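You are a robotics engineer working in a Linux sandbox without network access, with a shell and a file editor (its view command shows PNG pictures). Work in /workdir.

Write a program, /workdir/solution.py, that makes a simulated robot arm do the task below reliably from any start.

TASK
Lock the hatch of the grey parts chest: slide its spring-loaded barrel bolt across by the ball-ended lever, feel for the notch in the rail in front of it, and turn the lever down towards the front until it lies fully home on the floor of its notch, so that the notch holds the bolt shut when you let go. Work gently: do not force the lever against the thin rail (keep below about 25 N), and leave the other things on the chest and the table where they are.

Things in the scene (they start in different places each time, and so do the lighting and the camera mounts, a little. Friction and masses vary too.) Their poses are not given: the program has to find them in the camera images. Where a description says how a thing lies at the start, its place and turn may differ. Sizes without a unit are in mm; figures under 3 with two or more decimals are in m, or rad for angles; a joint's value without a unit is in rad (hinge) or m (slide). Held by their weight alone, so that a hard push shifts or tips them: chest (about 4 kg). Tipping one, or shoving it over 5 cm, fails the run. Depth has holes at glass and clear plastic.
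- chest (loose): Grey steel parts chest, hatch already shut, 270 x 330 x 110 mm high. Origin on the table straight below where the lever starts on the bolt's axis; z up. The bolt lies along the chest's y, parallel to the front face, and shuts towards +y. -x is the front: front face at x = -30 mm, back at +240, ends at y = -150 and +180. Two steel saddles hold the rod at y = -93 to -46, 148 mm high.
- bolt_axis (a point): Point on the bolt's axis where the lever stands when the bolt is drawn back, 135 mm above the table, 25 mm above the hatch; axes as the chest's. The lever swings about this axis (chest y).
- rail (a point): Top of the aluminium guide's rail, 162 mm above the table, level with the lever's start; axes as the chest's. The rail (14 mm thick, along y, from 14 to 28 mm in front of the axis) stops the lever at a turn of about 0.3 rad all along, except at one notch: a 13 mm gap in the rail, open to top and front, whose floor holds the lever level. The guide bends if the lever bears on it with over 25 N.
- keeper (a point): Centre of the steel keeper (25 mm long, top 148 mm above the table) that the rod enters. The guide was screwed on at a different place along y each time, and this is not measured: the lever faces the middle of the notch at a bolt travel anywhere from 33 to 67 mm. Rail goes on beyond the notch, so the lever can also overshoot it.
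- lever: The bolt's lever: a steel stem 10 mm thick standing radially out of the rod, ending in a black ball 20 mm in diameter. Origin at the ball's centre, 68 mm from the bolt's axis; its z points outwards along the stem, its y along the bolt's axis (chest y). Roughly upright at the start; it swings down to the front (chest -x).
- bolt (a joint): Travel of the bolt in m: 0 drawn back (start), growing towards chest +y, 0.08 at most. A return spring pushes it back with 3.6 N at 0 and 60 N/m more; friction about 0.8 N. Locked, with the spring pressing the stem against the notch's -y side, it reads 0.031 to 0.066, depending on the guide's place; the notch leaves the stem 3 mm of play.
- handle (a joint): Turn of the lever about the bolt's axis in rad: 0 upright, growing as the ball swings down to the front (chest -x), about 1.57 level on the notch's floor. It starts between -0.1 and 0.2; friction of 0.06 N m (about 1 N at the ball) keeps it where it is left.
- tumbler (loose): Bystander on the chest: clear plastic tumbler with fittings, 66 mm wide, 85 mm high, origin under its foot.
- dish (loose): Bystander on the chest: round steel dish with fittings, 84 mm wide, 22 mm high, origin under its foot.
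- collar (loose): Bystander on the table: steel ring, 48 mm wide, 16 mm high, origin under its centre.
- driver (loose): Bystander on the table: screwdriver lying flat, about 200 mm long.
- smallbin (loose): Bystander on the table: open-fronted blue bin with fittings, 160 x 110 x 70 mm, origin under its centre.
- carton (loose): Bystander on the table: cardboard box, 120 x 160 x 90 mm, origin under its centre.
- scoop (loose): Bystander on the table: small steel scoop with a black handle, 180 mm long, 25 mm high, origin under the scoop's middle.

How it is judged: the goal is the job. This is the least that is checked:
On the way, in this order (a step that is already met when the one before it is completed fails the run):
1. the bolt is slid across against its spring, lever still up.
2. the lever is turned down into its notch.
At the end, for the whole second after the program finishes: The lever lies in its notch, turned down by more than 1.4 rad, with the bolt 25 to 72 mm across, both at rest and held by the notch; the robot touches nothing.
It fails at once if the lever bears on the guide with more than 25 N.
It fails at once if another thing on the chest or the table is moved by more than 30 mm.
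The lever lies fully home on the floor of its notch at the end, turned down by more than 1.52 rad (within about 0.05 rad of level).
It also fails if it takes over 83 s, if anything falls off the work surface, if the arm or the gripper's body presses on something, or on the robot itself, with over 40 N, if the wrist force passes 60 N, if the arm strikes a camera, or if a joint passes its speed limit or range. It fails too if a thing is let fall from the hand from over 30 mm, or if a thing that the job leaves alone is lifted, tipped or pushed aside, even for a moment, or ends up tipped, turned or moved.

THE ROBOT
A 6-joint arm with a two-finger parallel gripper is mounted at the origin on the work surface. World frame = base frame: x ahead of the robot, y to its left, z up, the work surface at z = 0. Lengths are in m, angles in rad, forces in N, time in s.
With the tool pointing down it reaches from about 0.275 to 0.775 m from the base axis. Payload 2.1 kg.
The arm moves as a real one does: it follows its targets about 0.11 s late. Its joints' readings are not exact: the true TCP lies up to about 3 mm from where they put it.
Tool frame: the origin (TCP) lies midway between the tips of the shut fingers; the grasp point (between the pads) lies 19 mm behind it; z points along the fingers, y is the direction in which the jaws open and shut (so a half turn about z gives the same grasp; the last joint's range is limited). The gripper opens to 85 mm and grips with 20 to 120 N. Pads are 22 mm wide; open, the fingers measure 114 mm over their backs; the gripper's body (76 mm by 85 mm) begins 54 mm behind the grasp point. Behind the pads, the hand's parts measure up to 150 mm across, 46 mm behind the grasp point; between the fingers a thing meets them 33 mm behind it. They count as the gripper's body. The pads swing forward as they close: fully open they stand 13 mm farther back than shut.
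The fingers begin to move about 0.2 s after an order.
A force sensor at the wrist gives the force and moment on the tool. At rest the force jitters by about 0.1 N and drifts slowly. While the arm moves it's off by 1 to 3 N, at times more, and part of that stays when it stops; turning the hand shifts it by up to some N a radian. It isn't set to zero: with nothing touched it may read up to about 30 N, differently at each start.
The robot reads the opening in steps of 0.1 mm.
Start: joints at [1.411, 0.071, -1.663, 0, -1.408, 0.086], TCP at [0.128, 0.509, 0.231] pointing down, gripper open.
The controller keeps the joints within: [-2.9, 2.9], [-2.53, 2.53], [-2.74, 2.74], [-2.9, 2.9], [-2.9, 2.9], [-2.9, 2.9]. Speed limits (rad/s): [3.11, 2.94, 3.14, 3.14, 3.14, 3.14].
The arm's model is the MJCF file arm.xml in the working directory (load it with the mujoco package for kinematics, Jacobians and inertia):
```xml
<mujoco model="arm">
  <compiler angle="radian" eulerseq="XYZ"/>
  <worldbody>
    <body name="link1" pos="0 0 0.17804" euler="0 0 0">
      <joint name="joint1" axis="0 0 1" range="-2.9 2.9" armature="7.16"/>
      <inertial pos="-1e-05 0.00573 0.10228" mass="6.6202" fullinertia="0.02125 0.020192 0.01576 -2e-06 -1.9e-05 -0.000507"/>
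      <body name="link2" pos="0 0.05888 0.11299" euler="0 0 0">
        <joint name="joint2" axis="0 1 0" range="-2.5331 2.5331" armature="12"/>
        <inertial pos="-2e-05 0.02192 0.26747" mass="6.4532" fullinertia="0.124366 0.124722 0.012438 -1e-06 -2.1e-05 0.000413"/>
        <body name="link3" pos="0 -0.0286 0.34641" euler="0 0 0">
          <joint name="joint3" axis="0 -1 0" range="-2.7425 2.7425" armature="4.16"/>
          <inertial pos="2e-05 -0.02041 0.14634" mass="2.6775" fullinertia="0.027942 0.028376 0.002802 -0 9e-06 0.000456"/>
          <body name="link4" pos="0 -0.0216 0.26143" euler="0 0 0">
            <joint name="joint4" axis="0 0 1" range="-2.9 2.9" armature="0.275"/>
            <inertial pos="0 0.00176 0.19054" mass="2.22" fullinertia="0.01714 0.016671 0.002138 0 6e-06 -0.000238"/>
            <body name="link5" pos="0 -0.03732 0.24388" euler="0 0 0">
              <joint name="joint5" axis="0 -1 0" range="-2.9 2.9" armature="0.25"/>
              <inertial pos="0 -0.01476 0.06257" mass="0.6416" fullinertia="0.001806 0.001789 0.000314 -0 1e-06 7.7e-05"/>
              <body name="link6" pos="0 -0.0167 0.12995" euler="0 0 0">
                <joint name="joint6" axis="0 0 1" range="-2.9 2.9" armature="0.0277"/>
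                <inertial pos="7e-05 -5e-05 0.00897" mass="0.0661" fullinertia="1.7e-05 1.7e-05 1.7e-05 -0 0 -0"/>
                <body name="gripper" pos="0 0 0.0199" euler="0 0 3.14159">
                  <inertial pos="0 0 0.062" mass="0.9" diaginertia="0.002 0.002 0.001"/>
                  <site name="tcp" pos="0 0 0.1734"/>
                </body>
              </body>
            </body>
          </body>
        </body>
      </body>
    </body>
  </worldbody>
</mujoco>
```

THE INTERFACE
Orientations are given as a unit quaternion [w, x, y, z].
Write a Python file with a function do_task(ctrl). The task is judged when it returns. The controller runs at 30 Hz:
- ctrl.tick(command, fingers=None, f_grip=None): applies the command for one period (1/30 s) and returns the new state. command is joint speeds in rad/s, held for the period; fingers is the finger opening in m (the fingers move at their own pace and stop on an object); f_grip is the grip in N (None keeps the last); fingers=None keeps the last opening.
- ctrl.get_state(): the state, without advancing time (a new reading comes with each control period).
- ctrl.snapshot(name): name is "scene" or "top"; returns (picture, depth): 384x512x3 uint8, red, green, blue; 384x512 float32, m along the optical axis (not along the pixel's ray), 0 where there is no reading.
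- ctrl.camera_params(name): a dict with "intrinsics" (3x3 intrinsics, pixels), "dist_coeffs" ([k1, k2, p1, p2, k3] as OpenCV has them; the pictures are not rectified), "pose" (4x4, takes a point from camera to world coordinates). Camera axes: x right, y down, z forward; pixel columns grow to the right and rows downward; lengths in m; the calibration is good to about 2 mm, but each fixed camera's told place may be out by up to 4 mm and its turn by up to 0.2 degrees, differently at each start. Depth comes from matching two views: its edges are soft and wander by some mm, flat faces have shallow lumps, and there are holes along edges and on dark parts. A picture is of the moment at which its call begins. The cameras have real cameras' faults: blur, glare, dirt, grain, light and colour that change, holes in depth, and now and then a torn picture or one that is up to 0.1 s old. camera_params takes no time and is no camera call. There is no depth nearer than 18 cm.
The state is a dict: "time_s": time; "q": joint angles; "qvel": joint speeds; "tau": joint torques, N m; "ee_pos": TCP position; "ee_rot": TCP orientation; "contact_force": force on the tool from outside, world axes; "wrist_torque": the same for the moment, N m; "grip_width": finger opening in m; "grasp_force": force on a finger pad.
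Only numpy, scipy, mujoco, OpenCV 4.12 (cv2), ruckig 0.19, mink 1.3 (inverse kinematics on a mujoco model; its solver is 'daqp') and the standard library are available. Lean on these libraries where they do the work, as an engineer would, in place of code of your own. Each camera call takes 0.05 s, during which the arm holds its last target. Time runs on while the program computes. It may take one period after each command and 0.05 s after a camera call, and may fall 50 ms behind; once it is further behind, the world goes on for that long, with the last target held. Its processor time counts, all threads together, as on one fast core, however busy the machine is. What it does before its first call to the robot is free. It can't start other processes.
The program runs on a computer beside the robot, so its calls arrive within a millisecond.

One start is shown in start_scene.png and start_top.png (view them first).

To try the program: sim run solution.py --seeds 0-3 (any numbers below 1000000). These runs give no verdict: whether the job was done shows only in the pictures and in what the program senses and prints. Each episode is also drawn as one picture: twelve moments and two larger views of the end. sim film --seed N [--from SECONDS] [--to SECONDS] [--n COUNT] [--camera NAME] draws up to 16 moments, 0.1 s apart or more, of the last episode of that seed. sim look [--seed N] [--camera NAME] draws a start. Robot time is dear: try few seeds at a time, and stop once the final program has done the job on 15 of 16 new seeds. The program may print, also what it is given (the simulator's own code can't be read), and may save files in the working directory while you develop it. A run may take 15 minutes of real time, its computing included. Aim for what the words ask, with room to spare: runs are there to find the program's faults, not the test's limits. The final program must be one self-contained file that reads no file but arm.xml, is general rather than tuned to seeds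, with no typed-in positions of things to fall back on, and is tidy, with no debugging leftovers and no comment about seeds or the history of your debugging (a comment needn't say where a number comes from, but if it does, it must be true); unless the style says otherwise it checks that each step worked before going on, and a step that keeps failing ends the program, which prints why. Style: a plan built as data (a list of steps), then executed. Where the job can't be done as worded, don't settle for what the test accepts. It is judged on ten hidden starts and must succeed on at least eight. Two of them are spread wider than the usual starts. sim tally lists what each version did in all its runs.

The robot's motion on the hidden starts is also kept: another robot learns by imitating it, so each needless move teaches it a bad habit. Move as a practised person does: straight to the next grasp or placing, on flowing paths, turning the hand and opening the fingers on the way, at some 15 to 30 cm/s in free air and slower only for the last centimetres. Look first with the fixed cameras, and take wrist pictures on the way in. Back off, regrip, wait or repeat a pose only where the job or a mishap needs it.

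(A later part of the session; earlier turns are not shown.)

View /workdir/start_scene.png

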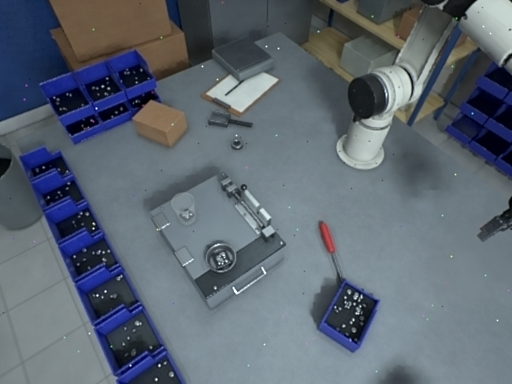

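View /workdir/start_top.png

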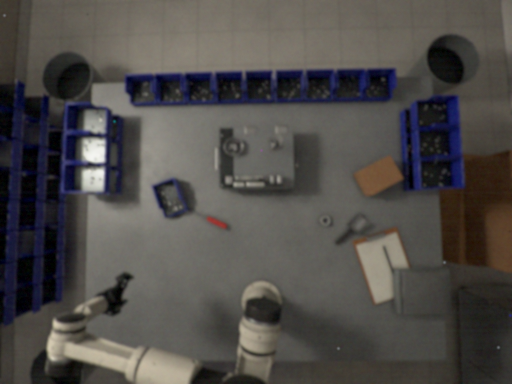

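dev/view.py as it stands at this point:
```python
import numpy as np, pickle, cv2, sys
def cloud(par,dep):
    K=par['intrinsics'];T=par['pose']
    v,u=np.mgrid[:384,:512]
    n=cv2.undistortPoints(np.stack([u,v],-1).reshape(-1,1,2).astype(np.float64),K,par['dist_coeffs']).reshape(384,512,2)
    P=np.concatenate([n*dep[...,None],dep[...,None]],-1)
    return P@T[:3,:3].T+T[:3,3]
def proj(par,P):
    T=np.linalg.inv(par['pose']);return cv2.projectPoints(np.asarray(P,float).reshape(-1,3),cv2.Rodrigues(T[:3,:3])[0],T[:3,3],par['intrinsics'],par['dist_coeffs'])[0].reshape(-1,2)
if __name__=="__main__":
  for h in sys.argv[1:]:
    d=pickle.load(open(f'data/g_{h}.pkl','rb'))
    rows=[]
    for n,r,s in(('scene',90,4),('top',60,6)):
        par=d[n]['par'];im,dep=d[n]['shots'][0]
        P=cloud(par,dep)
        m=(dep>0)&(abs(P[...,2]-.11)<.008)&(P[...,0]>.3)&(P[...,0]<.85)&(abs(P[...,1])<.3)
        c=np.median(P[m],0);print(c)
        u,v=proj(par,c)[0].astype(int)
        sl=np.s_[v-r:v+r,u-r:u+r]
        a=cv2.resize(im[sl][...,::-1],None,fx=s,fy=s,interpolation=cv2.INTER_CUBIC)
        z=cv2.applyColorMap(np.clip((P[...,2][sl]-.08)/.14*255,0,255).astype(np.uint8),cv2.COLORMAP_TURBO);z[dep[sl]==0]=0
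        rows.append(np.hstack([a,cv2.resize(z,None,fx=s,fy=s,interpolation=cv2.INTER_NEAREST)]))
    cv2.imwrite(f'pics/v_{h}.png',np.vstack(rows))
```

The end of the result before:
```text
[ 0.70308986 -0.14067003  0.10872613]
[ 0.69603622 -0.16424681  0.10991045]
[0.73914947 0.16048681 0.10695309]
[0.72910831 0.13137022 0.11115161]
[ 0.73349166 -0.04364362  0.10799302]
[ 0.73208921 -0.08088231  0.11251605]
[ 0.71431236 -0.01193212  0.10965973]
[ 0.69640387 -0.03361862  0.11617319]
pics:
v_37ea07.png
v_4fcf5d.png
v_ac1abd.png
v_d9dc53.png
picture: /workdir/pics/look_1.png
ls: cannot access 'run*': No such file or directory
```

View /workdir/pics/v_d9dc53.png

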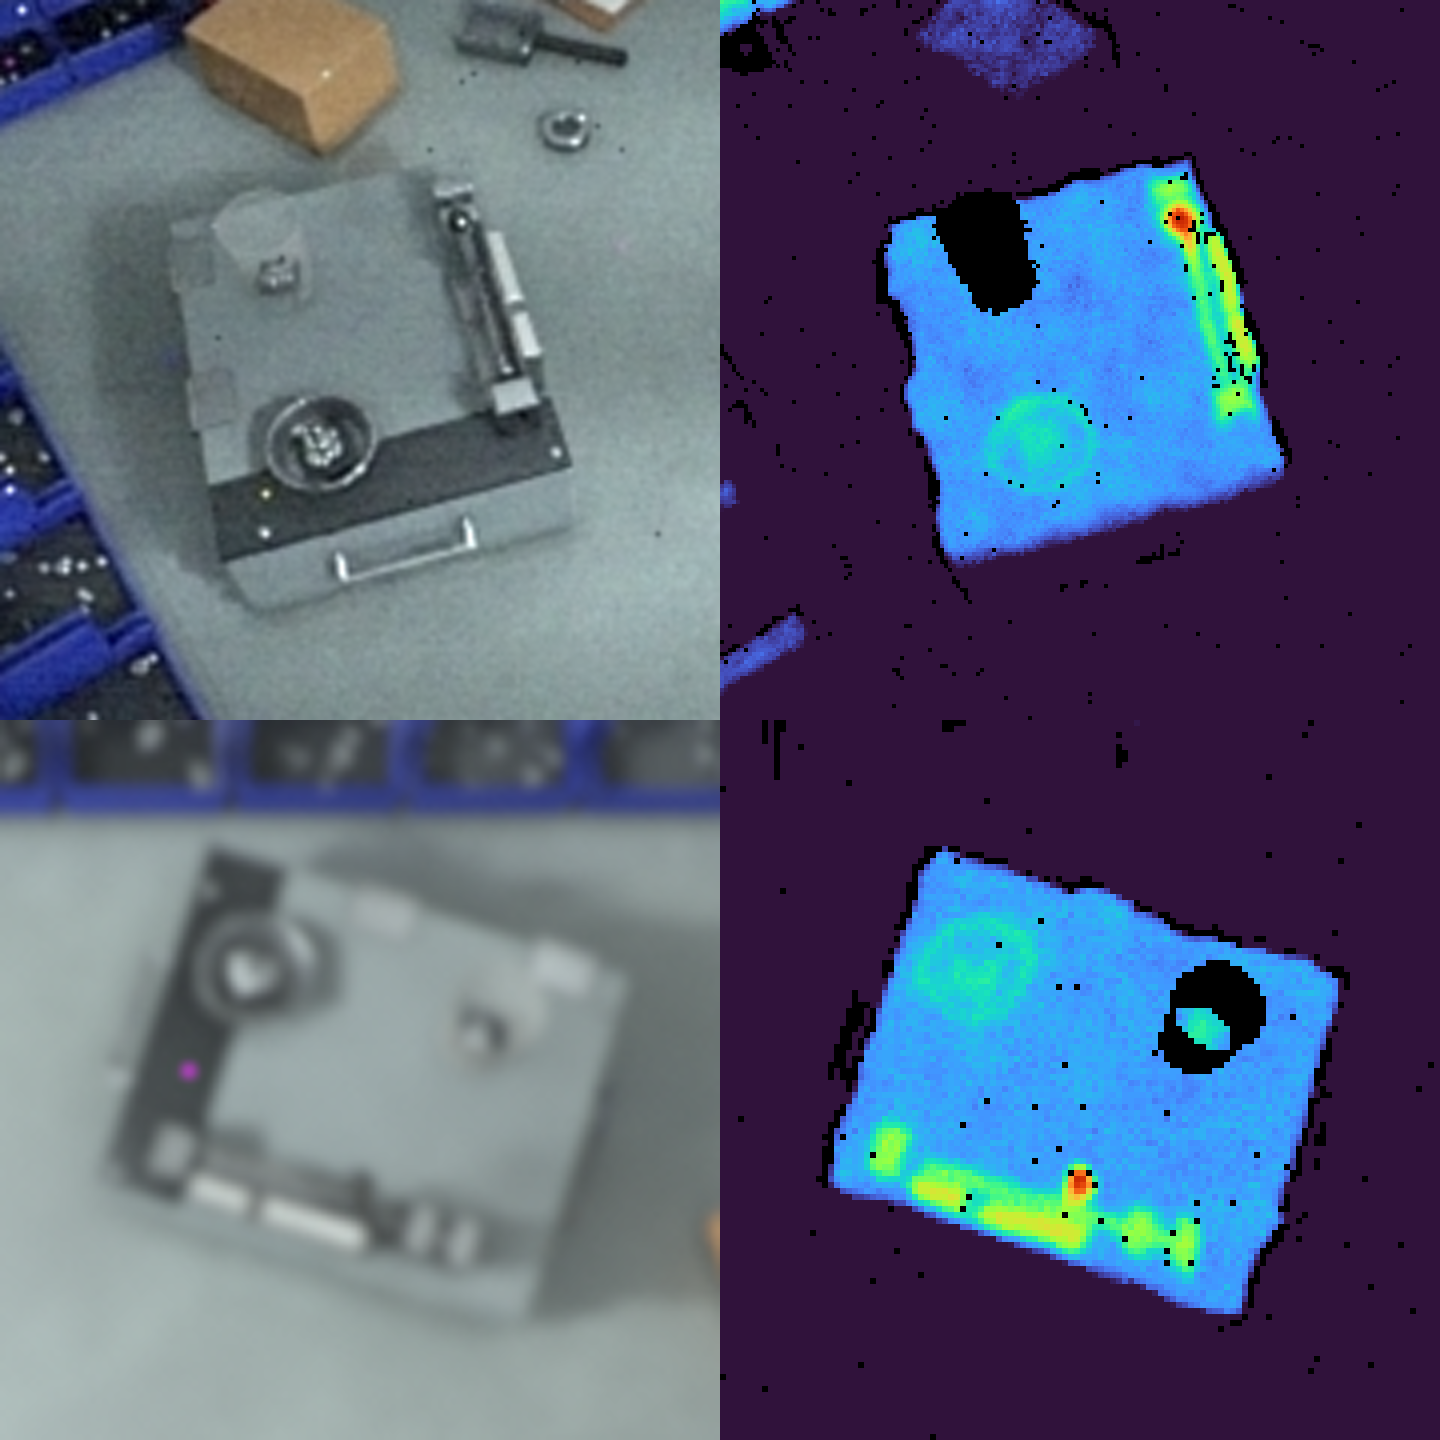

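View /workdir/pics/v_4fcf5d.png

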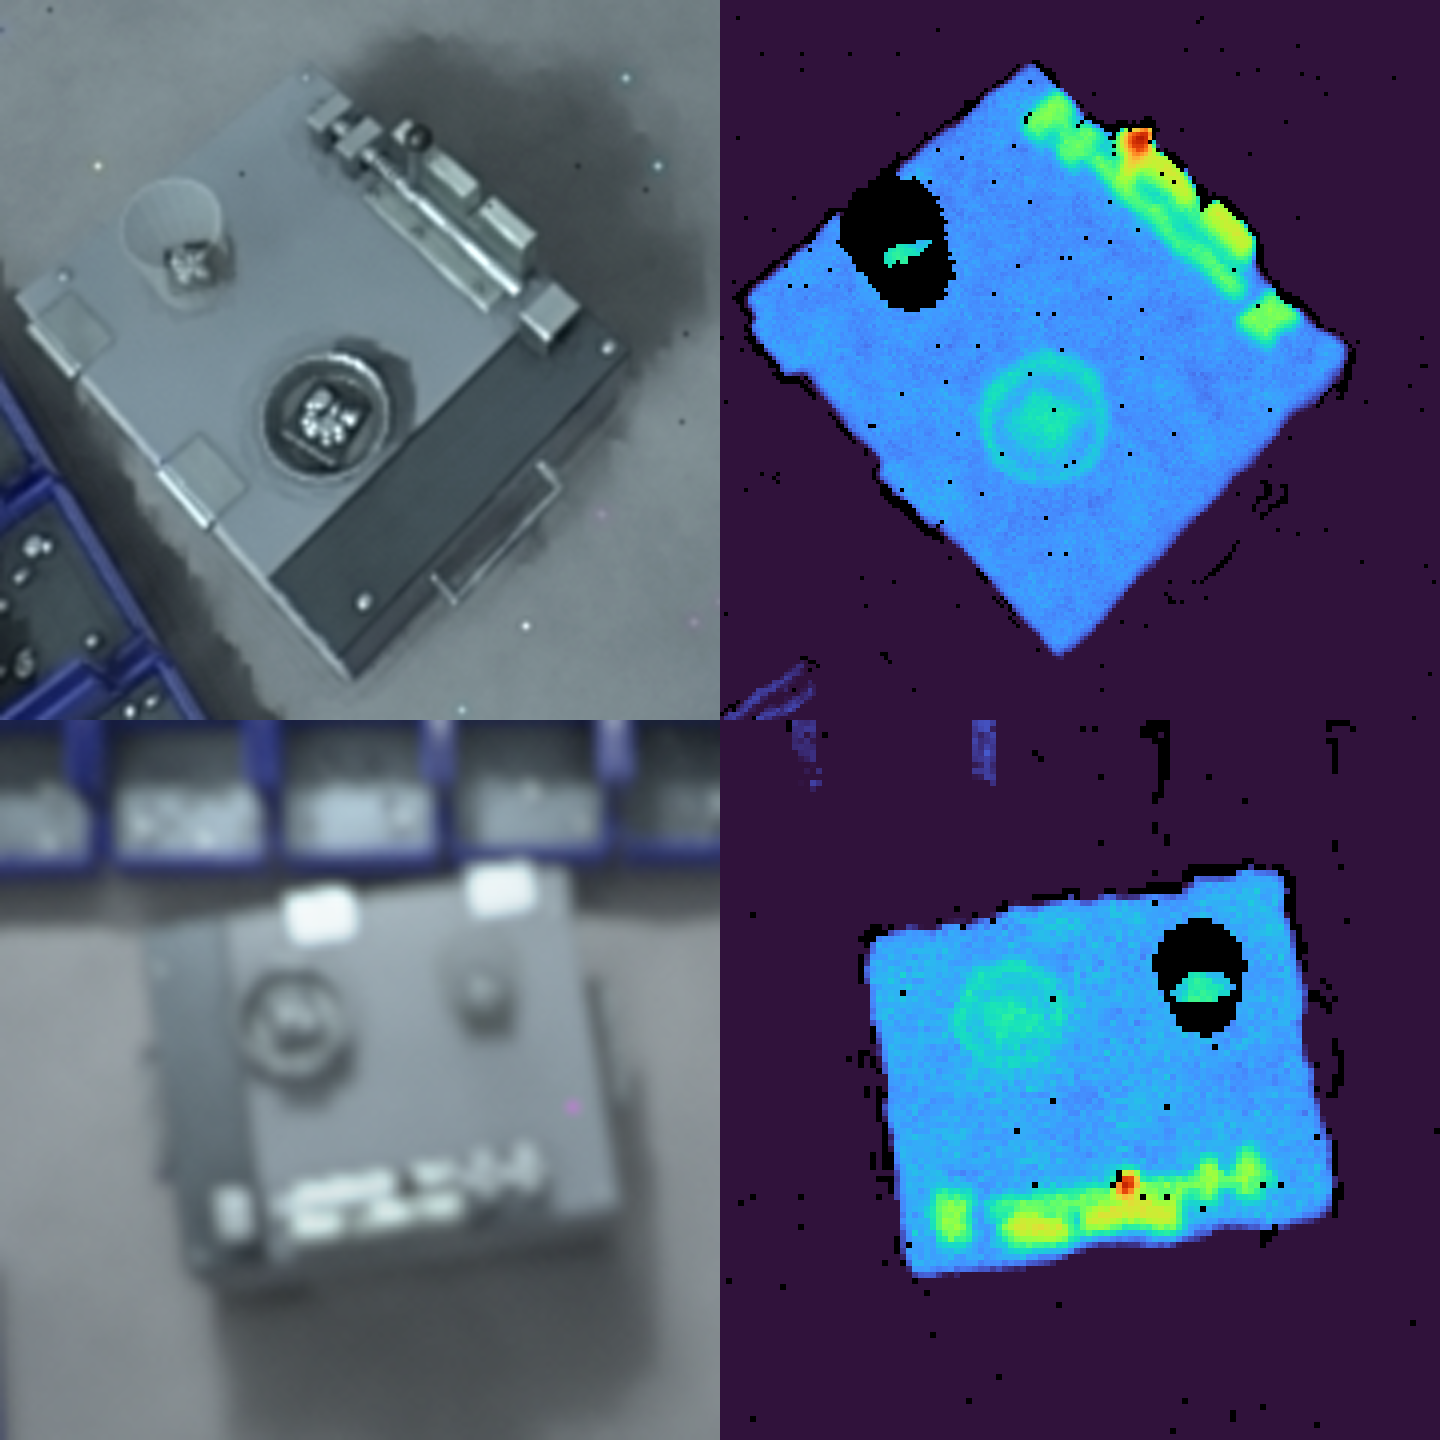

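```bash
cd /workdir; cat > dev/ortho.py <<'E'
import numpy as np, pickle, cv2, sys
from view import cloud, proj
from scipy import ndimage as ni
def fit(P,dep):
    m=(dep>0)&(P[...,2]>.095)&(P[...,2]<.125)&(P[...,0]>.3)&(P[...,0]<1.)&(abs(P[...,1])<.45)
    m=ni.binary_opening(ni.binary_closing(m),iterations=2)
    l,n=ni.label(m);k=np.argmax(np.bincount(l.ravel())[1:])+1
    Q=P[l==k]
    (cx,cy),(w,h),a=cv2.minAreaRect(Q[:,:2].astype(np.float32))
    a=np.radians(a)
    if w>h: a+=np.pi/2;w,h=h,w
    a=(a+np.pi/2)%np.pi-np.pi/2
    return np.array([cx,cy]),a,w,h,np.median(Q[:,2])
out=[]
for h in sys.argv[1:]:
    d=pickle.load(open(f'data/g_{h}.pkl','rb'))
    row=[]
    for n in('scene','top'):
        par=d[n]['par']
        D=np.array([s[1] for s in d[n]['shots']]);D[D==0]=np.nan
        dep=np.nan_to_num(np.nanmedian(D,0));im=np.median([s[0] for s in d[n]['shots']],0).astype(np.uint8)
        P=cloud(par,dep)
        c,a,w,hh,z=fit(P,dep)
        R=np.array([[np.cos(a),-np.sin(a),0],[np.sin(a),np.cos(a),0],[0,0,1]])
        o=np.r_[c,0]-R@[.105,.015,0]
        L=(P[dep>0]-o)@R
        b=L[(L[:,2]>.19)&(abs(L[:,0])<.04)&(abs(L[:,1])<.04)]
        print(h,n,o.round(4),round(a,4),round(w,4),round(hh,4),round(z,4),'ball',len(b),b.mean(0).round(4),b[:,2].max().round(4), 'temporal sd',np.nanmedian(np.nanstd(D,0)))
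        xs,ys=np.meshgrid(np.arange(.04,-.06,-.00033),np.arange(.15,-.11,-.00033),indexing='ij')
        G=np.stack([xs,ys,0*xs+.162],-1)@R.T+o
        uv=proj(par,G).reshape(*xs.shape,2).astype(np.float32)
        I=cv2.remap(im[...,::-1].copy(),uv[...,0],uv[...,1],cv2.INTER_CUBIC)
        for y in(0,.033,.067): cv2.line(I,(int((.15-y)/.00033),240),(int((.15-y)/.00033),300),(0,0,255))
        for x in(0,-.014,-.028): cv2.line(I,(0,int((.04-x)/.00033)),(60,int((.04-x)/.00033)),(0,0,255))
        row.append(I)
    out.append(np.hstack(row))
cv2.imwrite('pics/ortho.png',np.vstack(out))
E
python3 -W ignore dev/ortho.py d9dc53 4fcf5d 37ea07 ac1abd
```

View /workdir/pics/ortho.png

View /workdir/pics/look_1.png

```text
d9dc53 scene [ 0.5937 -0.1554  0.    ] -0.3038 0.2689 0.3433 0.1089 ball 22 [-0.004   0.0026  0.1993] 0.2095 temporal sd 0.002885818
Traceback (most recent call last):
  File "/workdir/dev/ortho.py", line 28, in <module>
    print(h,n,o.round(4),round(a,4),round(w,4),round(hh,4),round(z,4),'ball',len(b),b.mean(0).round(4),b[:,2].max().round(4), 'temporal sd',np.nanmedian(np.nanstd(D,0)))
                                                                                                       ~~~~~~~~~~^^
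ValueError: zero-size array to reduction operation maximum which has no identity
```

```text
The path /workdir/pics/ortho.png does not exist. Please provide a valid path.
```

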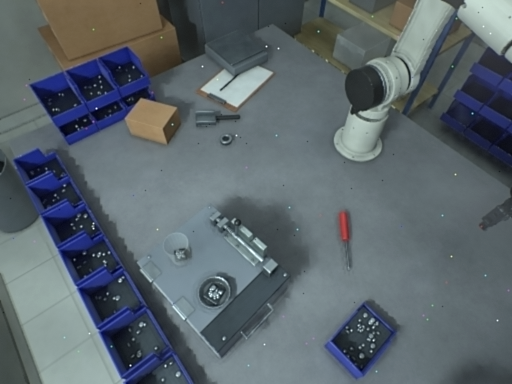

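```bash
cd /workdir; cat > dev/hm.py <<'E'
import numpy as np, pickle, cv2, sys
from view import cloud
out=[]
for h in sys.argv[1:]:
    d=pickle.load(open(f'data/g_{h}.pkl','rb'));row=[]
    for n in('scene','top'):
        im,dep=d[n]['shots'][0]
        P=cloud(d[n]['par'],dep)[dep>0]
        i=((1.1-P[:,0])/.005).astype(int);j=((.7-P[:,1])/.005).astype(int)
        ok=(i>=0)&(i<200)&(j>=0)&(j<280)
        H=np.full((200,280),-1.);np.maximum.at(H,(i[ok],j[ok]),P[ok,2])
        z=cv2.applyColorMap(np.clip(H/.22*255,0,255).astype(np.uint8),cv2.COLORMAP_TURBO);z[H<-.5]=0
        row.append(cv2.resize(z,None,fx=2,fy=2,interpolation=0))
    out.append(np.hstack(row))
cv2.imwrite('pics/hm.png',np.vstack(out))
E
python3 dev/hm.py d9dc53 4fcf5d 37ea07 ac1abd
```

View /workdir/pics/hm.png

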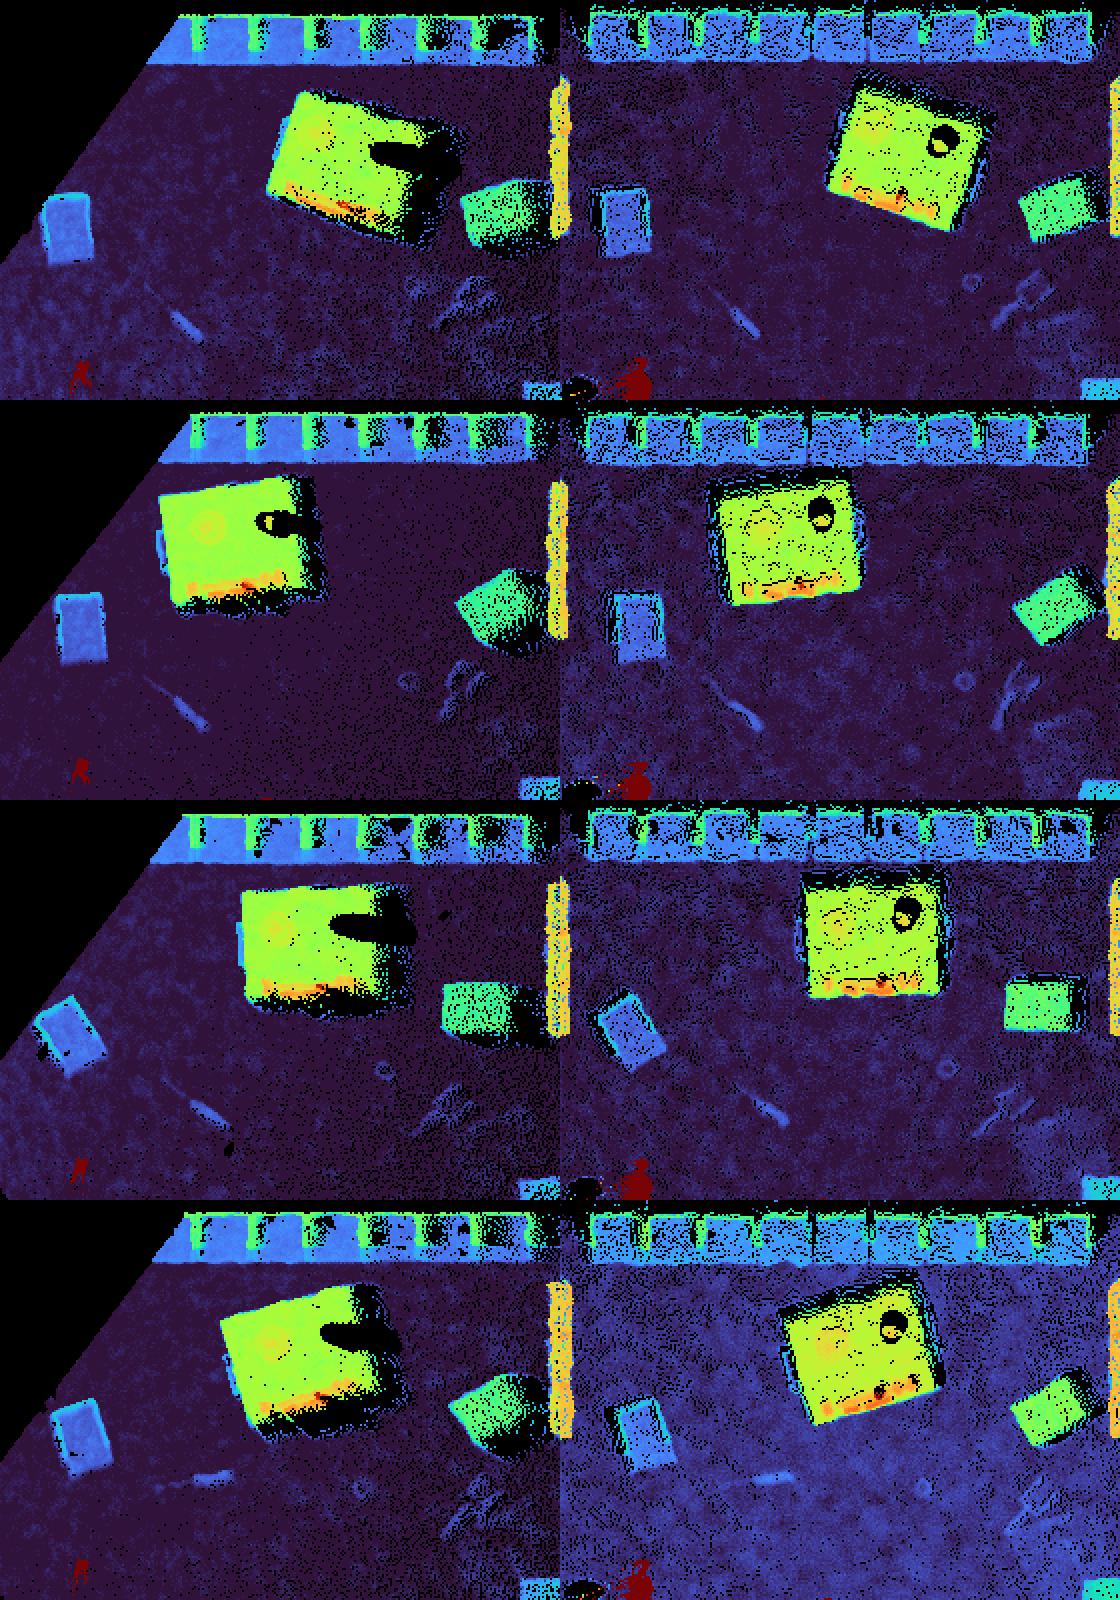

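```bash
cd /workdir; cat > dev/perc.py <<'E'
import numpy as np, cv2, mujoco, time
from scipy.optimize import least_squares
def rot_z(a):
    c,s=np.cos(a),np.sin(a);return np.array([[c,-s,0],[s,c,0],[0,0,1.]])
class View:
    def __init__(s,par,shots):
        s.par=par;s.K=par['intrinsics'];T=par['pose'];s.eye=T[:3,3]
        v,u=np.mgrid[:384,:512]
        n=cv2.undistortPoints(np.stack([u,v],-1).reshape(-1,1,2).astype(np.float64),s.K,par['dist_coeffs']).reshape(384,512,2)
        s.rays=np.dstack([n,np.ones((384,512))])@T[:3,:3].T
        D=np.array([x[1] for x in shots]);cnt=(D>0).sum(0)
        s.depth=D.sum(0)/np.maximum(cnt,1)
        s.im=np.mean([x[0] for x in shots],0).astype(np.uint8)
        P=s.eye+s.rays*s.depth[...,None]
        m=(cnt>0)&(abs(P[...,2])<.03)&(np.hypot(P[...,0]-.55,P[...,1])<.45)
        s.bias=np.median(P[m][:,2])
        s.depth*=s.eye[2]/(s.eye[2]-s.bias)
        s.P=s.eye+s.rays*s.depth[...,None]
    def proj(s,P):
        T=np.linalg.inv(s.par['pose']);return cv2.projectPoints(np.asarray(P,float).reshape(-1,3),cv2.Rodrigues(T[:3,:3])[0],T[:3,3],s.K,s.par['dist_coeffs'])[0].reshape(-1,2)
def coarse(views):
    c=.01;x0,y0=0.1,-.75;nx,ny=110,150
    acc=np.zeros((4,nx,ny))
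    for v in views:
        P=v.P[v.depth>0];i=((P[:,0]-x0)/c).astype(int);j=((P[:,1]-y0)/c).astype(int)
        ok=(i>=0)&(i<nx)&(j>=0)&(j<ny);k=(i*ny+j)[ok];z=P[ok,2]
        for a,w in zip(acc,(z>-1,abs(z-.11)<.012,(z>.13)&(z<.21),z<.08)): a+=np.bincount(k,w,nx*ny).reshape(nx,ny)
    lid,bolt,low=(acc[1:]/np.maximum(acc[0],1)).astype(np.float32)
    r=34;g=np.stack(np.mgrid[-r:r+1,-r:r+1],-1)*c
    best=(-1e9,)
    for yaw in np.arange(-np.pi,np.pi,np.radians(4)):
        x,y=np.moveaxis(g@rot_z(yaw)[:2,:2],-1,0)
        out=np.maximum(abs(x-.105)-.135,abs(y-.015)-.165)
        strip=(abs(x+.005)<.025)&(abs(y-.02)<.115)
        t=((out<0)&~strip)*1.-((out>.0)&(out<.04))
        sc=cv2.filter2D(lid-low,-1,t.astype(np.float32),borderType=0)+cv2.filter2D(bolt,-1,strip.astype(np.float32)*3,borderType=0)
        i,j=np.unravel_index(sc.argmax(),sc.shape)
        best=max(best,(sc[i,j],x0+(i+.5)*c,y0+(j+.5)*c,yaw))
    return best
def box(eye,rays,lo,hi):
    a=(lo-eye)/rays;b=(hi-eye)/rays
    n=np.minimum(a,b).max(-1);f=np.maximum(a,b).min(-1)
    return np.where(n<f,n,np.inf)
BOXES=np.array([[[-.03,-.15,0],[.24,.18,.11]]])
def fine(v,p0,sig=1.3,boxes=BOXES):
    R=rot_z(p0[2]);C=np.array([[x,y,z] for x in(-.06,.27) for y in(-.18,.21) for z in(0.05,.2)])@R.T+[p0[0],p0[1],0]
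    uv=v.proj(C);lo=np.maximum(uv.min(0).astype(int),0);hi=uv.max(0).astype(int)
    sl=np.s_[lo[1]:hi[1],lo[0]:hi[0]];rays=v.rays[sl];obs=v.depth[sl]
    def render(p):
        R=rot_z(p[2]);e=(v.eye-[p[0],p[1],0])@R;r=rays@R
        d=-e[2]/r[...,2]
        for b in boxes: d=np.minimum(d,box(e,r,*b))
        return cv2.GaussianBlur(d,(0,0),sig)
    p=np.array(p0,float);ok=obs>0
    for it in range(8):
        d=render(p);res=(obs-d)[ok]
        J=np.stack([((render(p+e)-render(p-e))/(2*e.sum()))[ok] for e in np.diag([.002,.002,.012])]+[np.ones(ok.sum())],1)
        w=1/(1+(res/(.05 if it<3 else .015))**2)
        st=np.linalg.solve(J.T@(J*w[:,None]),J.T@(w*res));p+=st[:3]
    return p,obs-render(p),ok,np.mean(np.log1p((res/.01)**2))
if __name__=="__main__":
    import sys,pickle
    out=[];out2=[]
    for h in sys.argv[1:]:
        d=pickle.load(open(f'data/g_{h}.pkl','rb'))
        vs=[View(d[n]['par'],d[n]['shots'][:3]) for n in('scene','top')]
        t=time.time();b=coarse(vs);print(h,np.round(b,3),time.time()-t,[round(v.bias,4) for v in vs])
        row=[];row2=[]
        for v in vs:
            rs=[fine(v,b[1:],s) for s in(.7,1,1.4,1.8,2.4)]
            print('   ',[round(r[3],3) for r in rs]);p,res,ok,_=min(rs,key=lambda r:r[3]);print('   ',p.round(4))
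            z=cv2.applyColorMap(np.clip(128-res/.05*128,0,255).astype(np.uint8),cv2.COLORMAP_TURBO);z[~ok]=0
            row2.append(cv2.resize(z,(450,400),interpolation=0))
            R=rot_z(p[2]);o=np.r_[p[:2],0]
            xs,ys=np.meshgrid(np.arange(.04,-.06,-.00033),np.arange(.17,-.11,-.00033),indexing='ij')
            uv=v.proj(np.stack([xs,ys,0*xs+.155],-1)@R.T+o).reshape(*xs.shape,2).astype(np.float32)
            I=cv2.remap(v.im[...,::-1].copy(),uv[...,0],uv[...,1],cv2.INTER_CUBIC)
            for y in np.arange(-.1,.16,.02): cv2.line(I,(int((.17-y)/.00033),270 if abs(y)>1e-6 else 240),(int((.17-y)/.00033),300),(0,0,255))
            for x in(0,-.014,-.028): cv2.line(I,(0,int((.04-x)/.00033)),(60,int((.04-x)/.00033)),(0,0,255))
            row.append(I)
        out.append(np.hstack(row));out2.append(np.hstack(row2))
    cv2.imwrite('pics/ortho.png',np.vstack(out));cv2.imwrite('pics/res.png',np.vstack(out2))
E
python3 -W ignore dev/perc.py d9dc53 4fcf5d 37ea07 ac1abd
```

View /workdir/pics/ortho.png

View /workdir/pics/res.png

```text
d9dc53 [ 1.300957e+03  5.950000e-01 -1.550000e-01 -2.790000e-01] 0.5768225193023682 [np.float64(-0.0001), np.float64(0.0004)]
    [np.float64(0.581), np.float64(0.574), np.float64(0.577), np.float64(0.593), np.float64(0.629)]
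    [ 0.5892 -0.1474 -0.3148]
    [np.float64(0.535), np.float64(0.526), np.float64(0.542), np.float64(0.577), np.float64(0.643)]
    [ 0.5982 -0.1443 -0.3206]
4fcf5d [1.342237e+03 6.450000e-01 8.500000e-02 1.400000e-01] 0.5185563564300537 [np.float64(-0.0033), np.float64(0.0012)]
    [np.float64(0.574), np.float64(0.571), np.float64(0.573), np.float64(0.583), np.float64(0.608)]
    [0.6446 0.0915 0.1364]
    [np.float64(0.856), np.float64(0.841), np.float64(0.854), np.float64(0.89), np.float64(0.955)]
    [0.6407 0.0959 0.1369]
37ea07 [ 1.31679e+03  6.35000e-01 -9.50000e-02  0.00000e+00] 0.3764514923095703 [np.float64(-0.0007), np.float64(0.0027)]
    [np.float64(0.655), np.float64(0.652), np.float64(0.655), np.float64(0.662), np.float64(0.686)]
    [ 0.6377 -0.0939  0.0385]
    [np.float64(0.691), np.float64(0.678), np.float64(0.693), np.float64(0.741), np.float64(0.824)]
    [ 0.6436 -0.1003  0.0271]
ac1abd [ 1.359536e+03  6.150000e-01 -9.500000e-02  2.790000e-01] 0.5396616458892822 [np.float64(-0.0008), np.float64(0.0104)]
    [np.float64(0.51), np.float64(0.507), np.float64(0.508), np.float64(0.516), np.float64(0.538)]
    [ 0.6147 -0.0904  0.2729]
    [np.float64(0.613), np.float64(0.604), np.float64(0.614), np.float64(0.644), np.float64(0.711)]
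    [ 0.6152 -0.0943  0.2795]
```

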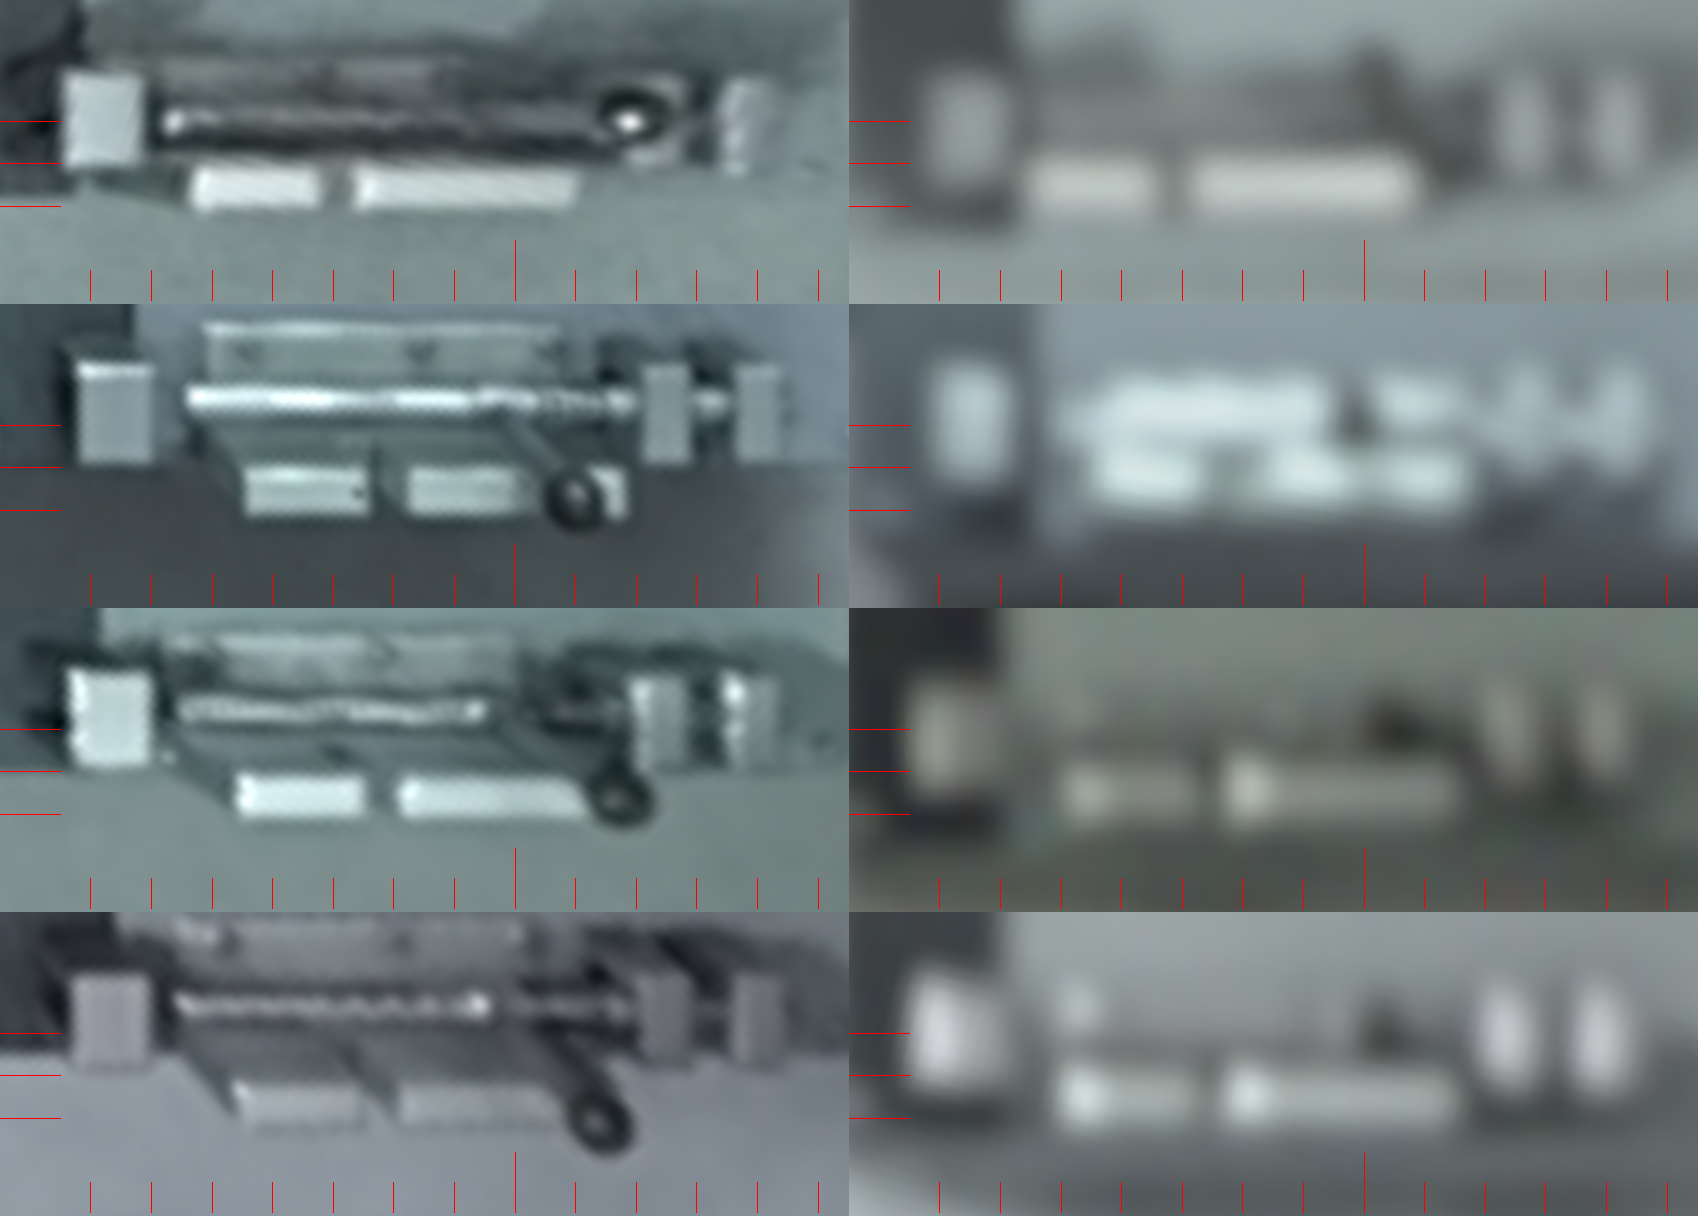

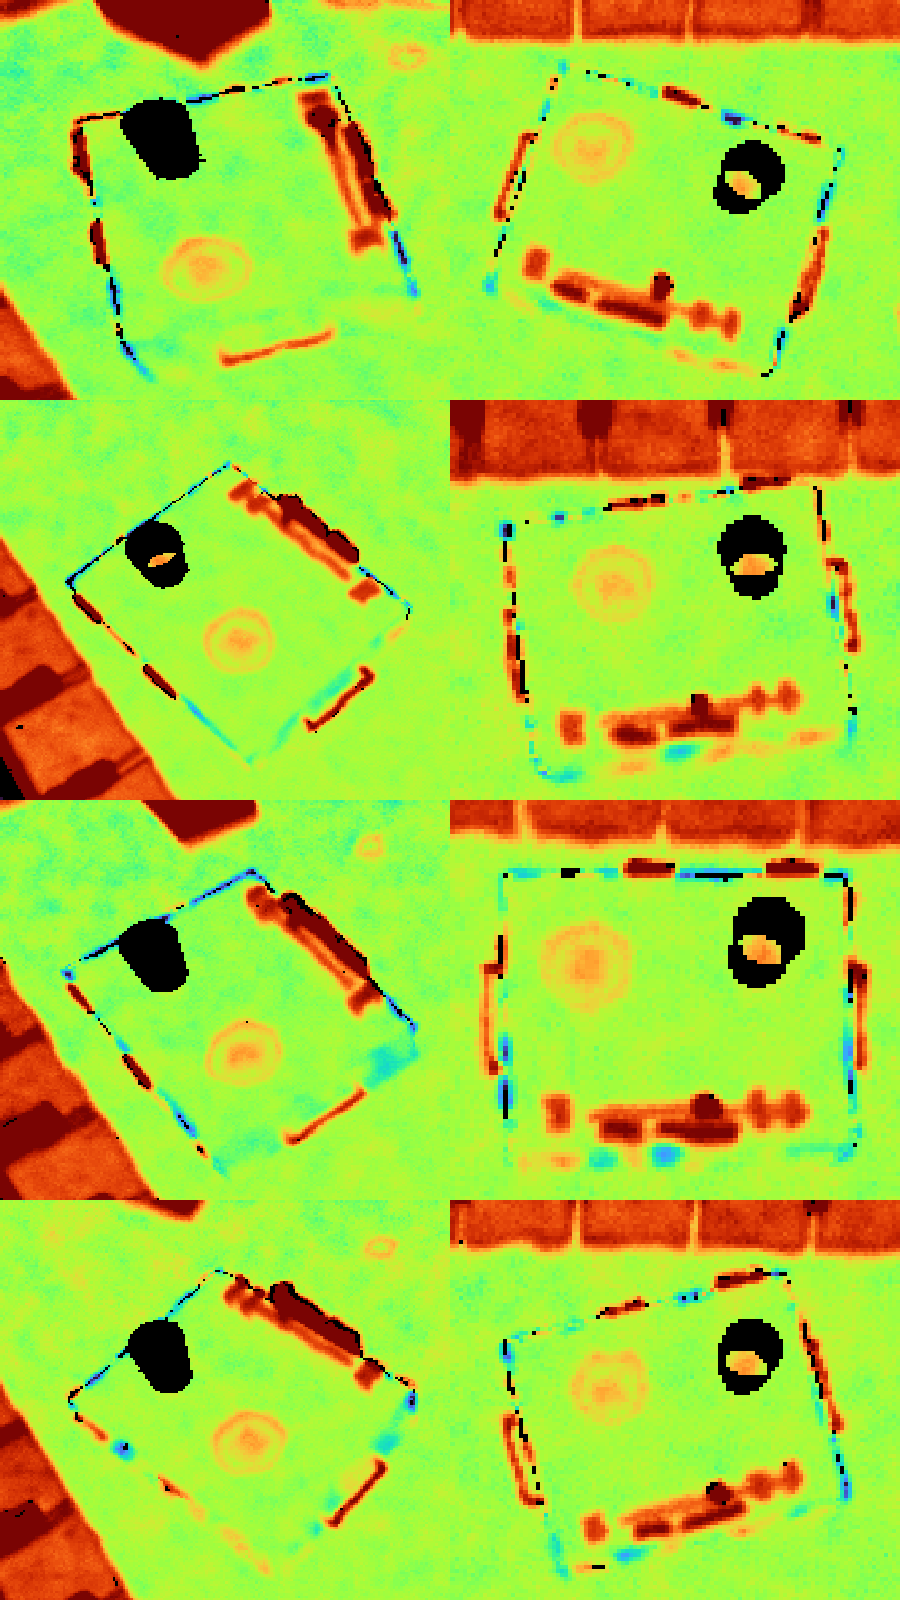

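```bash
cd /workdir; cat > dev/vision.py <<'E'
import cv2
import numpy as np

AXIS_Z = 0.135
LEVER = 0.068
BALL_R = 0.010
LID_Z = 0.110
NOTCH_RANGE = (0.033, 0.067)
START_TURN = (-0.1, 0.2)

def rot_z(angle):
    c, s = np.cos(angle), np.sin(angle)
    return np.array([[c, -s, 0], [s, c, 0], [0, 0, 1.0]])

def outward(turn):
    return np.array([-np.sin(turn), 0.0, np.cos(turn)])

BOXES = np.array([
    [[-30, -150, 0], [240, 180, 110]],
    [[-16, -93, 110], [16, -78, 148]],
    [[-16, -61, 110], [16, -46, 148]],
    [[-16, 120, 110], [16, 145, 148]],
    [[-5, -100, 130], [5, 108, 140]],
]) / 1000.0

def guide(notch):
    return np.array([[[-28, -80, 110], [-14, -6.5, 162]], [[-28, 6.5, 110], [-14, 46, 162]]]) / 1000 + [0, notch, 0]

def hit_box(eye, rays, lo, hi):
    a, b = (lo - eye)[:, None] / rays, (hi - eye)[:, None] / rays
    near, far = np.minimum(a, b).max(0), np.maximum(a, b).min(0)
    return np.where(near < far, near, np.inf)

def hit_ball(eye, rays, c, r):
    n2=(rays*rays).sum(0); t=(c-eye)@rays/n2
    g=r*r-((c-eye)@(c-eye)-t*t*n2)
    return np.where(g>0,t-np.sqrt(np.abs(g)/n2),np.inf)
E
cat > dev/perc2.py <<'E'
from vision import *
from perc import View, coarse
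import sys,pickle,time
def fine(v,p0,sig=1.0):
    R=rot_z(p0[2]);C=np.array([[x,y,z] for x in(-.05,.26) for y in(-.17,.2) for z in(0.05,.2)])@R.T+[p0[0],p0[1],0]
    uv=v.proj(C);lo=np.maximum(uv.min(0).astype(int),0);hi=uv.max(0).astype(int)
    sl=np.s_[lo[1]:hi[1],lo[0]:hi[0]];obs=v.depth[sl];rays=v.rays[sl].reshape(-1,3).T.copy()
    def render(p):
        R=rot_z(p[2]);e=(v.eye-[p[0],p[1],0])@R;r=R.T@rays
        d=-e[2]/r[2]
        for b in np.r_[BOXES,guide(p[4])]: d=np.minimum(d,hit_box(e,r,*b))
        for l,rad in((LEVER,.01),(.054,.005),(.046,.005),(.038,.005),(.03,.005),(.022,.005),(.014,.005)): d=np.minimum(d,hit_ball(e,r,outward(p[3])*l+[0,0,AXIS_Z],rad))
        return cv2.GaussianBlur(d.reshape(obs.shape),(0,0),sig)
    p=np.r_[p0,.05,.05];ok=obs>0
    for it in range(10):
        d=render(p);res=(obs-d)[ok]
        J=np.stack([((render(p+e)-render(p-e))/(2*e.sum()))[ok] for e in np.diag([.002,.002,.012,.04,.003])]+[np.ones(ok.sum())],1)
        w=1/(1+(res/(.05 if it<4 else .02))**2)
        st=np.linalg.solve(J.T@(J*w[:,None])+1e-9*np.eye(6),J.T@(w*res));p+=st[:5]
    return p,obs-render(p),ok
out=[];out2=[]
for h in sys.argv[1:]:
    d=pickle.load(open(f'data/g_{h}.pkl','rb'))
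    vs=[View(d[n]['par'],d[n]['shots'][:3]) for n in('scene','top')]
    b=coarse(vs);print(h)
    row=[];row2=[]
    for v in vs:
        t=time.time();p,res,ok=fine(v,b[1:])
        R=rot_z(p[2]);o=np.r_[p[:2],0];ball=o+R@(outward(p[3])*LEVER+[0,0,AXIS_Z])
        print('   ',p.round(4),ball.round(4),round(time.time()-t,2))
        z=cv2.applyColorMap(np.clip(128-res/.05*128,0,255).astype(np.uint8),cv2.COLORMAP_TURBO);z[~ok]=0
        row.append(cv2.resize(z,(450,400),interpolation=0))
        c=v.proj(ball)[0];s=10 if v is vs[0] else 14
        M=np.array([[s,0,200-s*c[0]],[0,s,200-s*c[1]]])
        I=cv2.warpAffine(v.im[...,::-1].copy(),M,(400,400),flags=cv2.INTER_CUBIC)
        cv2.circle(I,(200,200),int(s*.01*v.K[0,0]/((ball-v.eye)@v.par['pose'][:3,2])),(0,0,255))
        for bb in guide(p[4]):
            q=v.proj(np.array([[bb[i,0],bb[j,1],.162] for i,j in((0,0),(0,1),(1,1),(1,0))])@R.T+o)
            cv2.polylines(I,[((q-c)*s+200).astype(np.int32)],True,(0,255,0))
        row.append(I)
    out.append(np.hstack(row))
cv2.imwrite('pics/res.png',np.vstack(out))
E
python3 -W ignore dev/perc2.py d9dc53 4fcf5d 37ea07 ac1abd
```

View /workdir/pics/res.png

```text
d9dc53
    [ 0.5898 -0.1471 -0.3173 -0.0256  0.0628] [ 0.5915 -0.1477  0.203 ] 0.64
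    [ 0.5985 -0.1443 -0.3206 -0.0842  0.0619] [ 0.6039 -0.1461  0.2028] 0.38
4fcf5d
    [0.6452 0.0916 0.1367 0.1467 0.0458] [0.6353 0.0903 0.2023] 1.41
    [0.641  0.0959 0.1383 0.1643 0.0449] [0.63   0.0944 0.2021] 0.32
37ea07
    [ 0.6385 -0.0946  0.043   0.0395  0.0487] [ 0.6358 -0.0947  0.2029] 0.68
    [ 0.6439 -0.1004  0.0289  0.1391  0.0459] [ 0.6345 -0.1007  0.2023] 0.18
ac1abd
    [ 0.6154 -0.0905  0.2749  0.0492  0.0464] [ 0.6121 -0.0915  0.2029] 0.76
    [ 0.6156 -0.0943  0.2792  0.0971  0.0482] [ 0.6093 -0.0961  0.2027] 0.25
```

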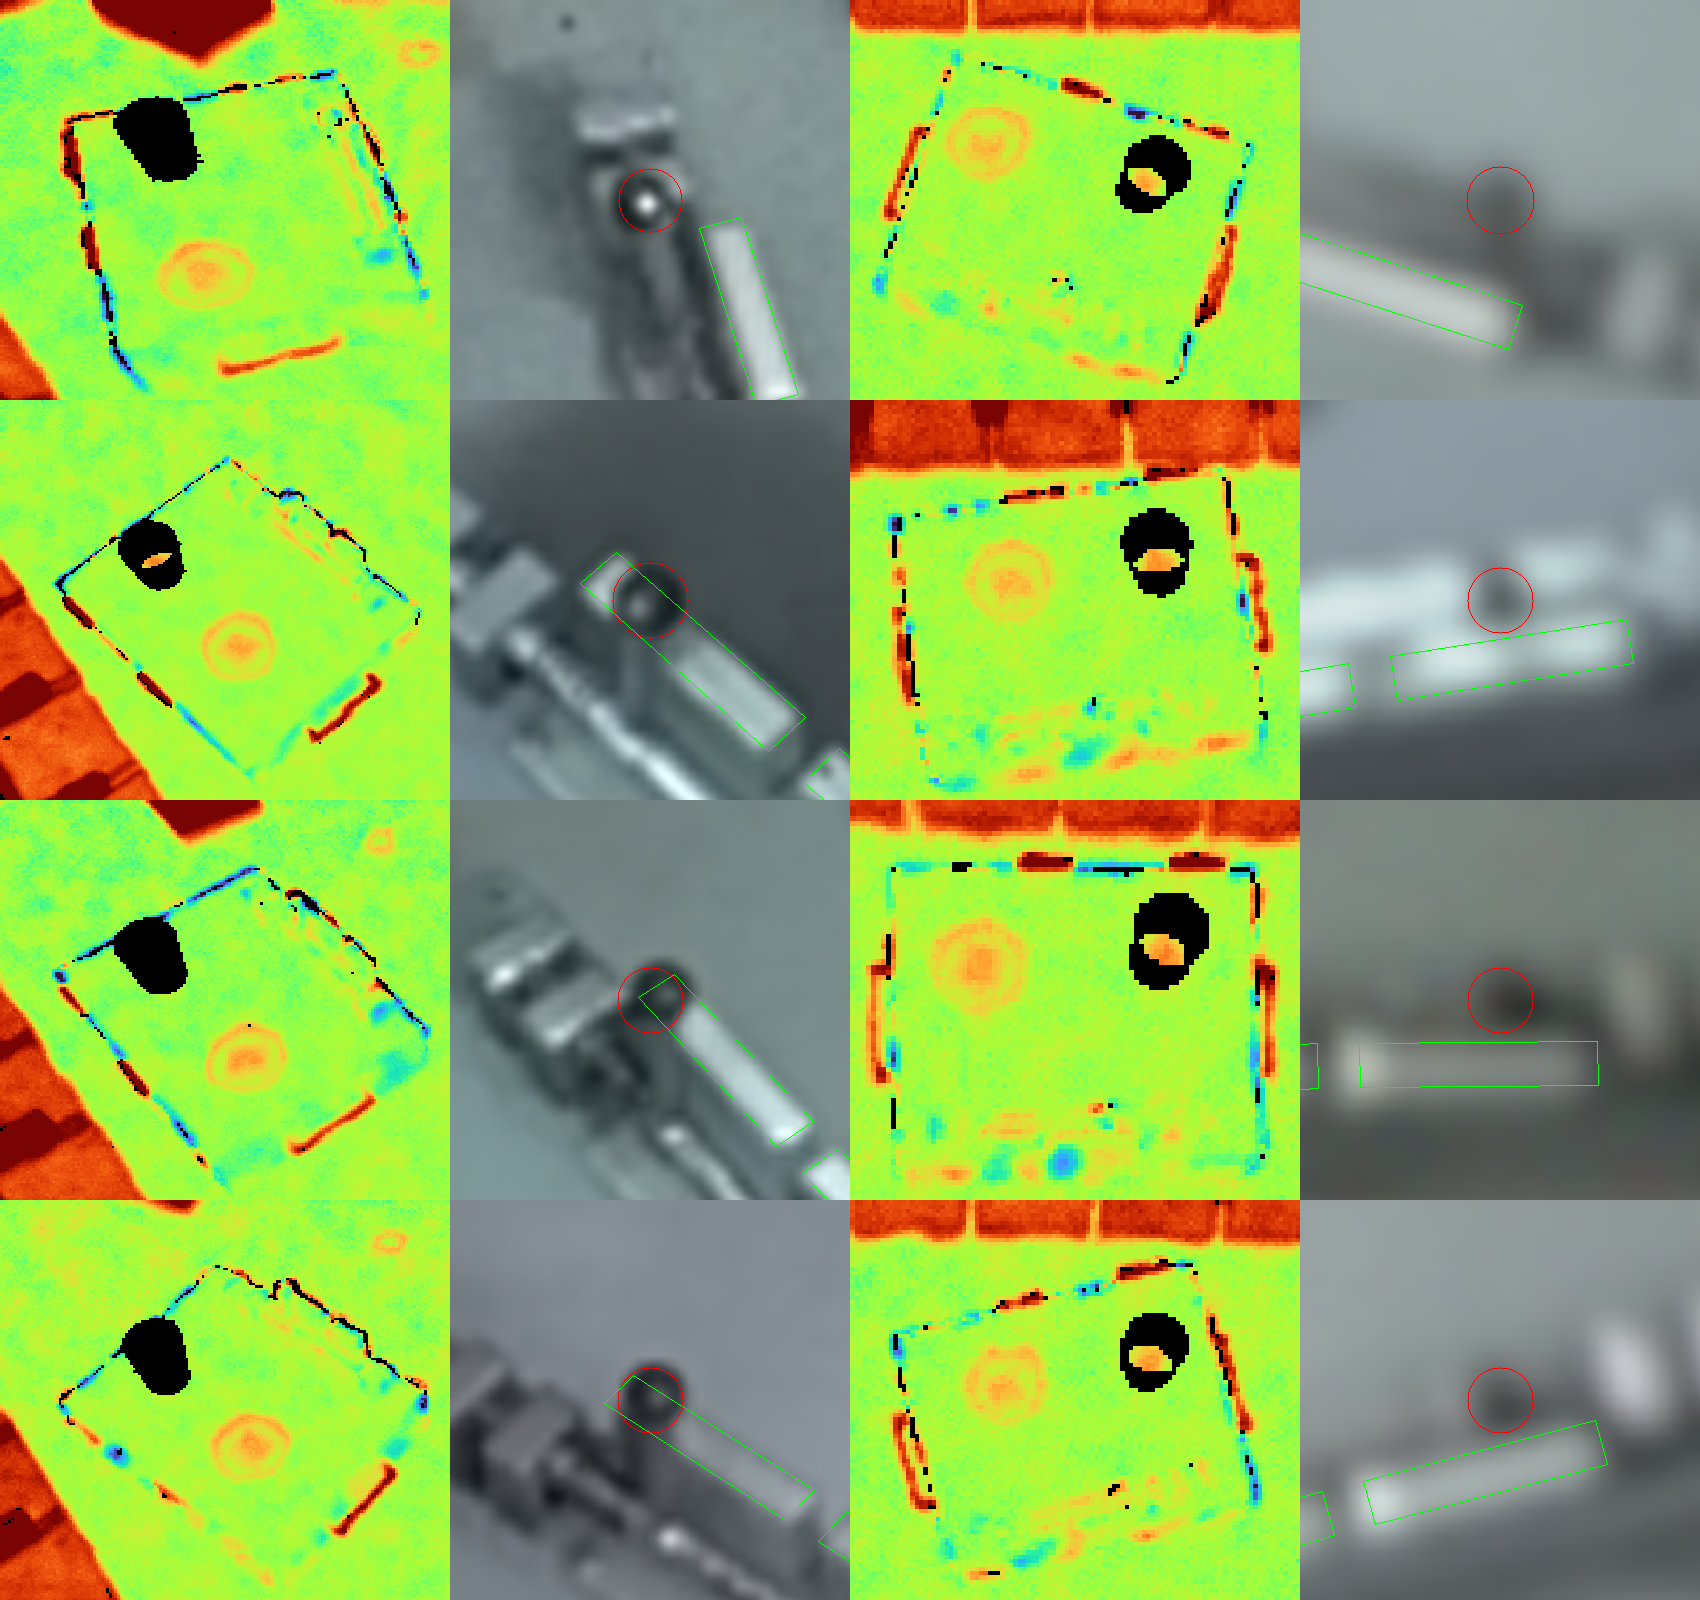

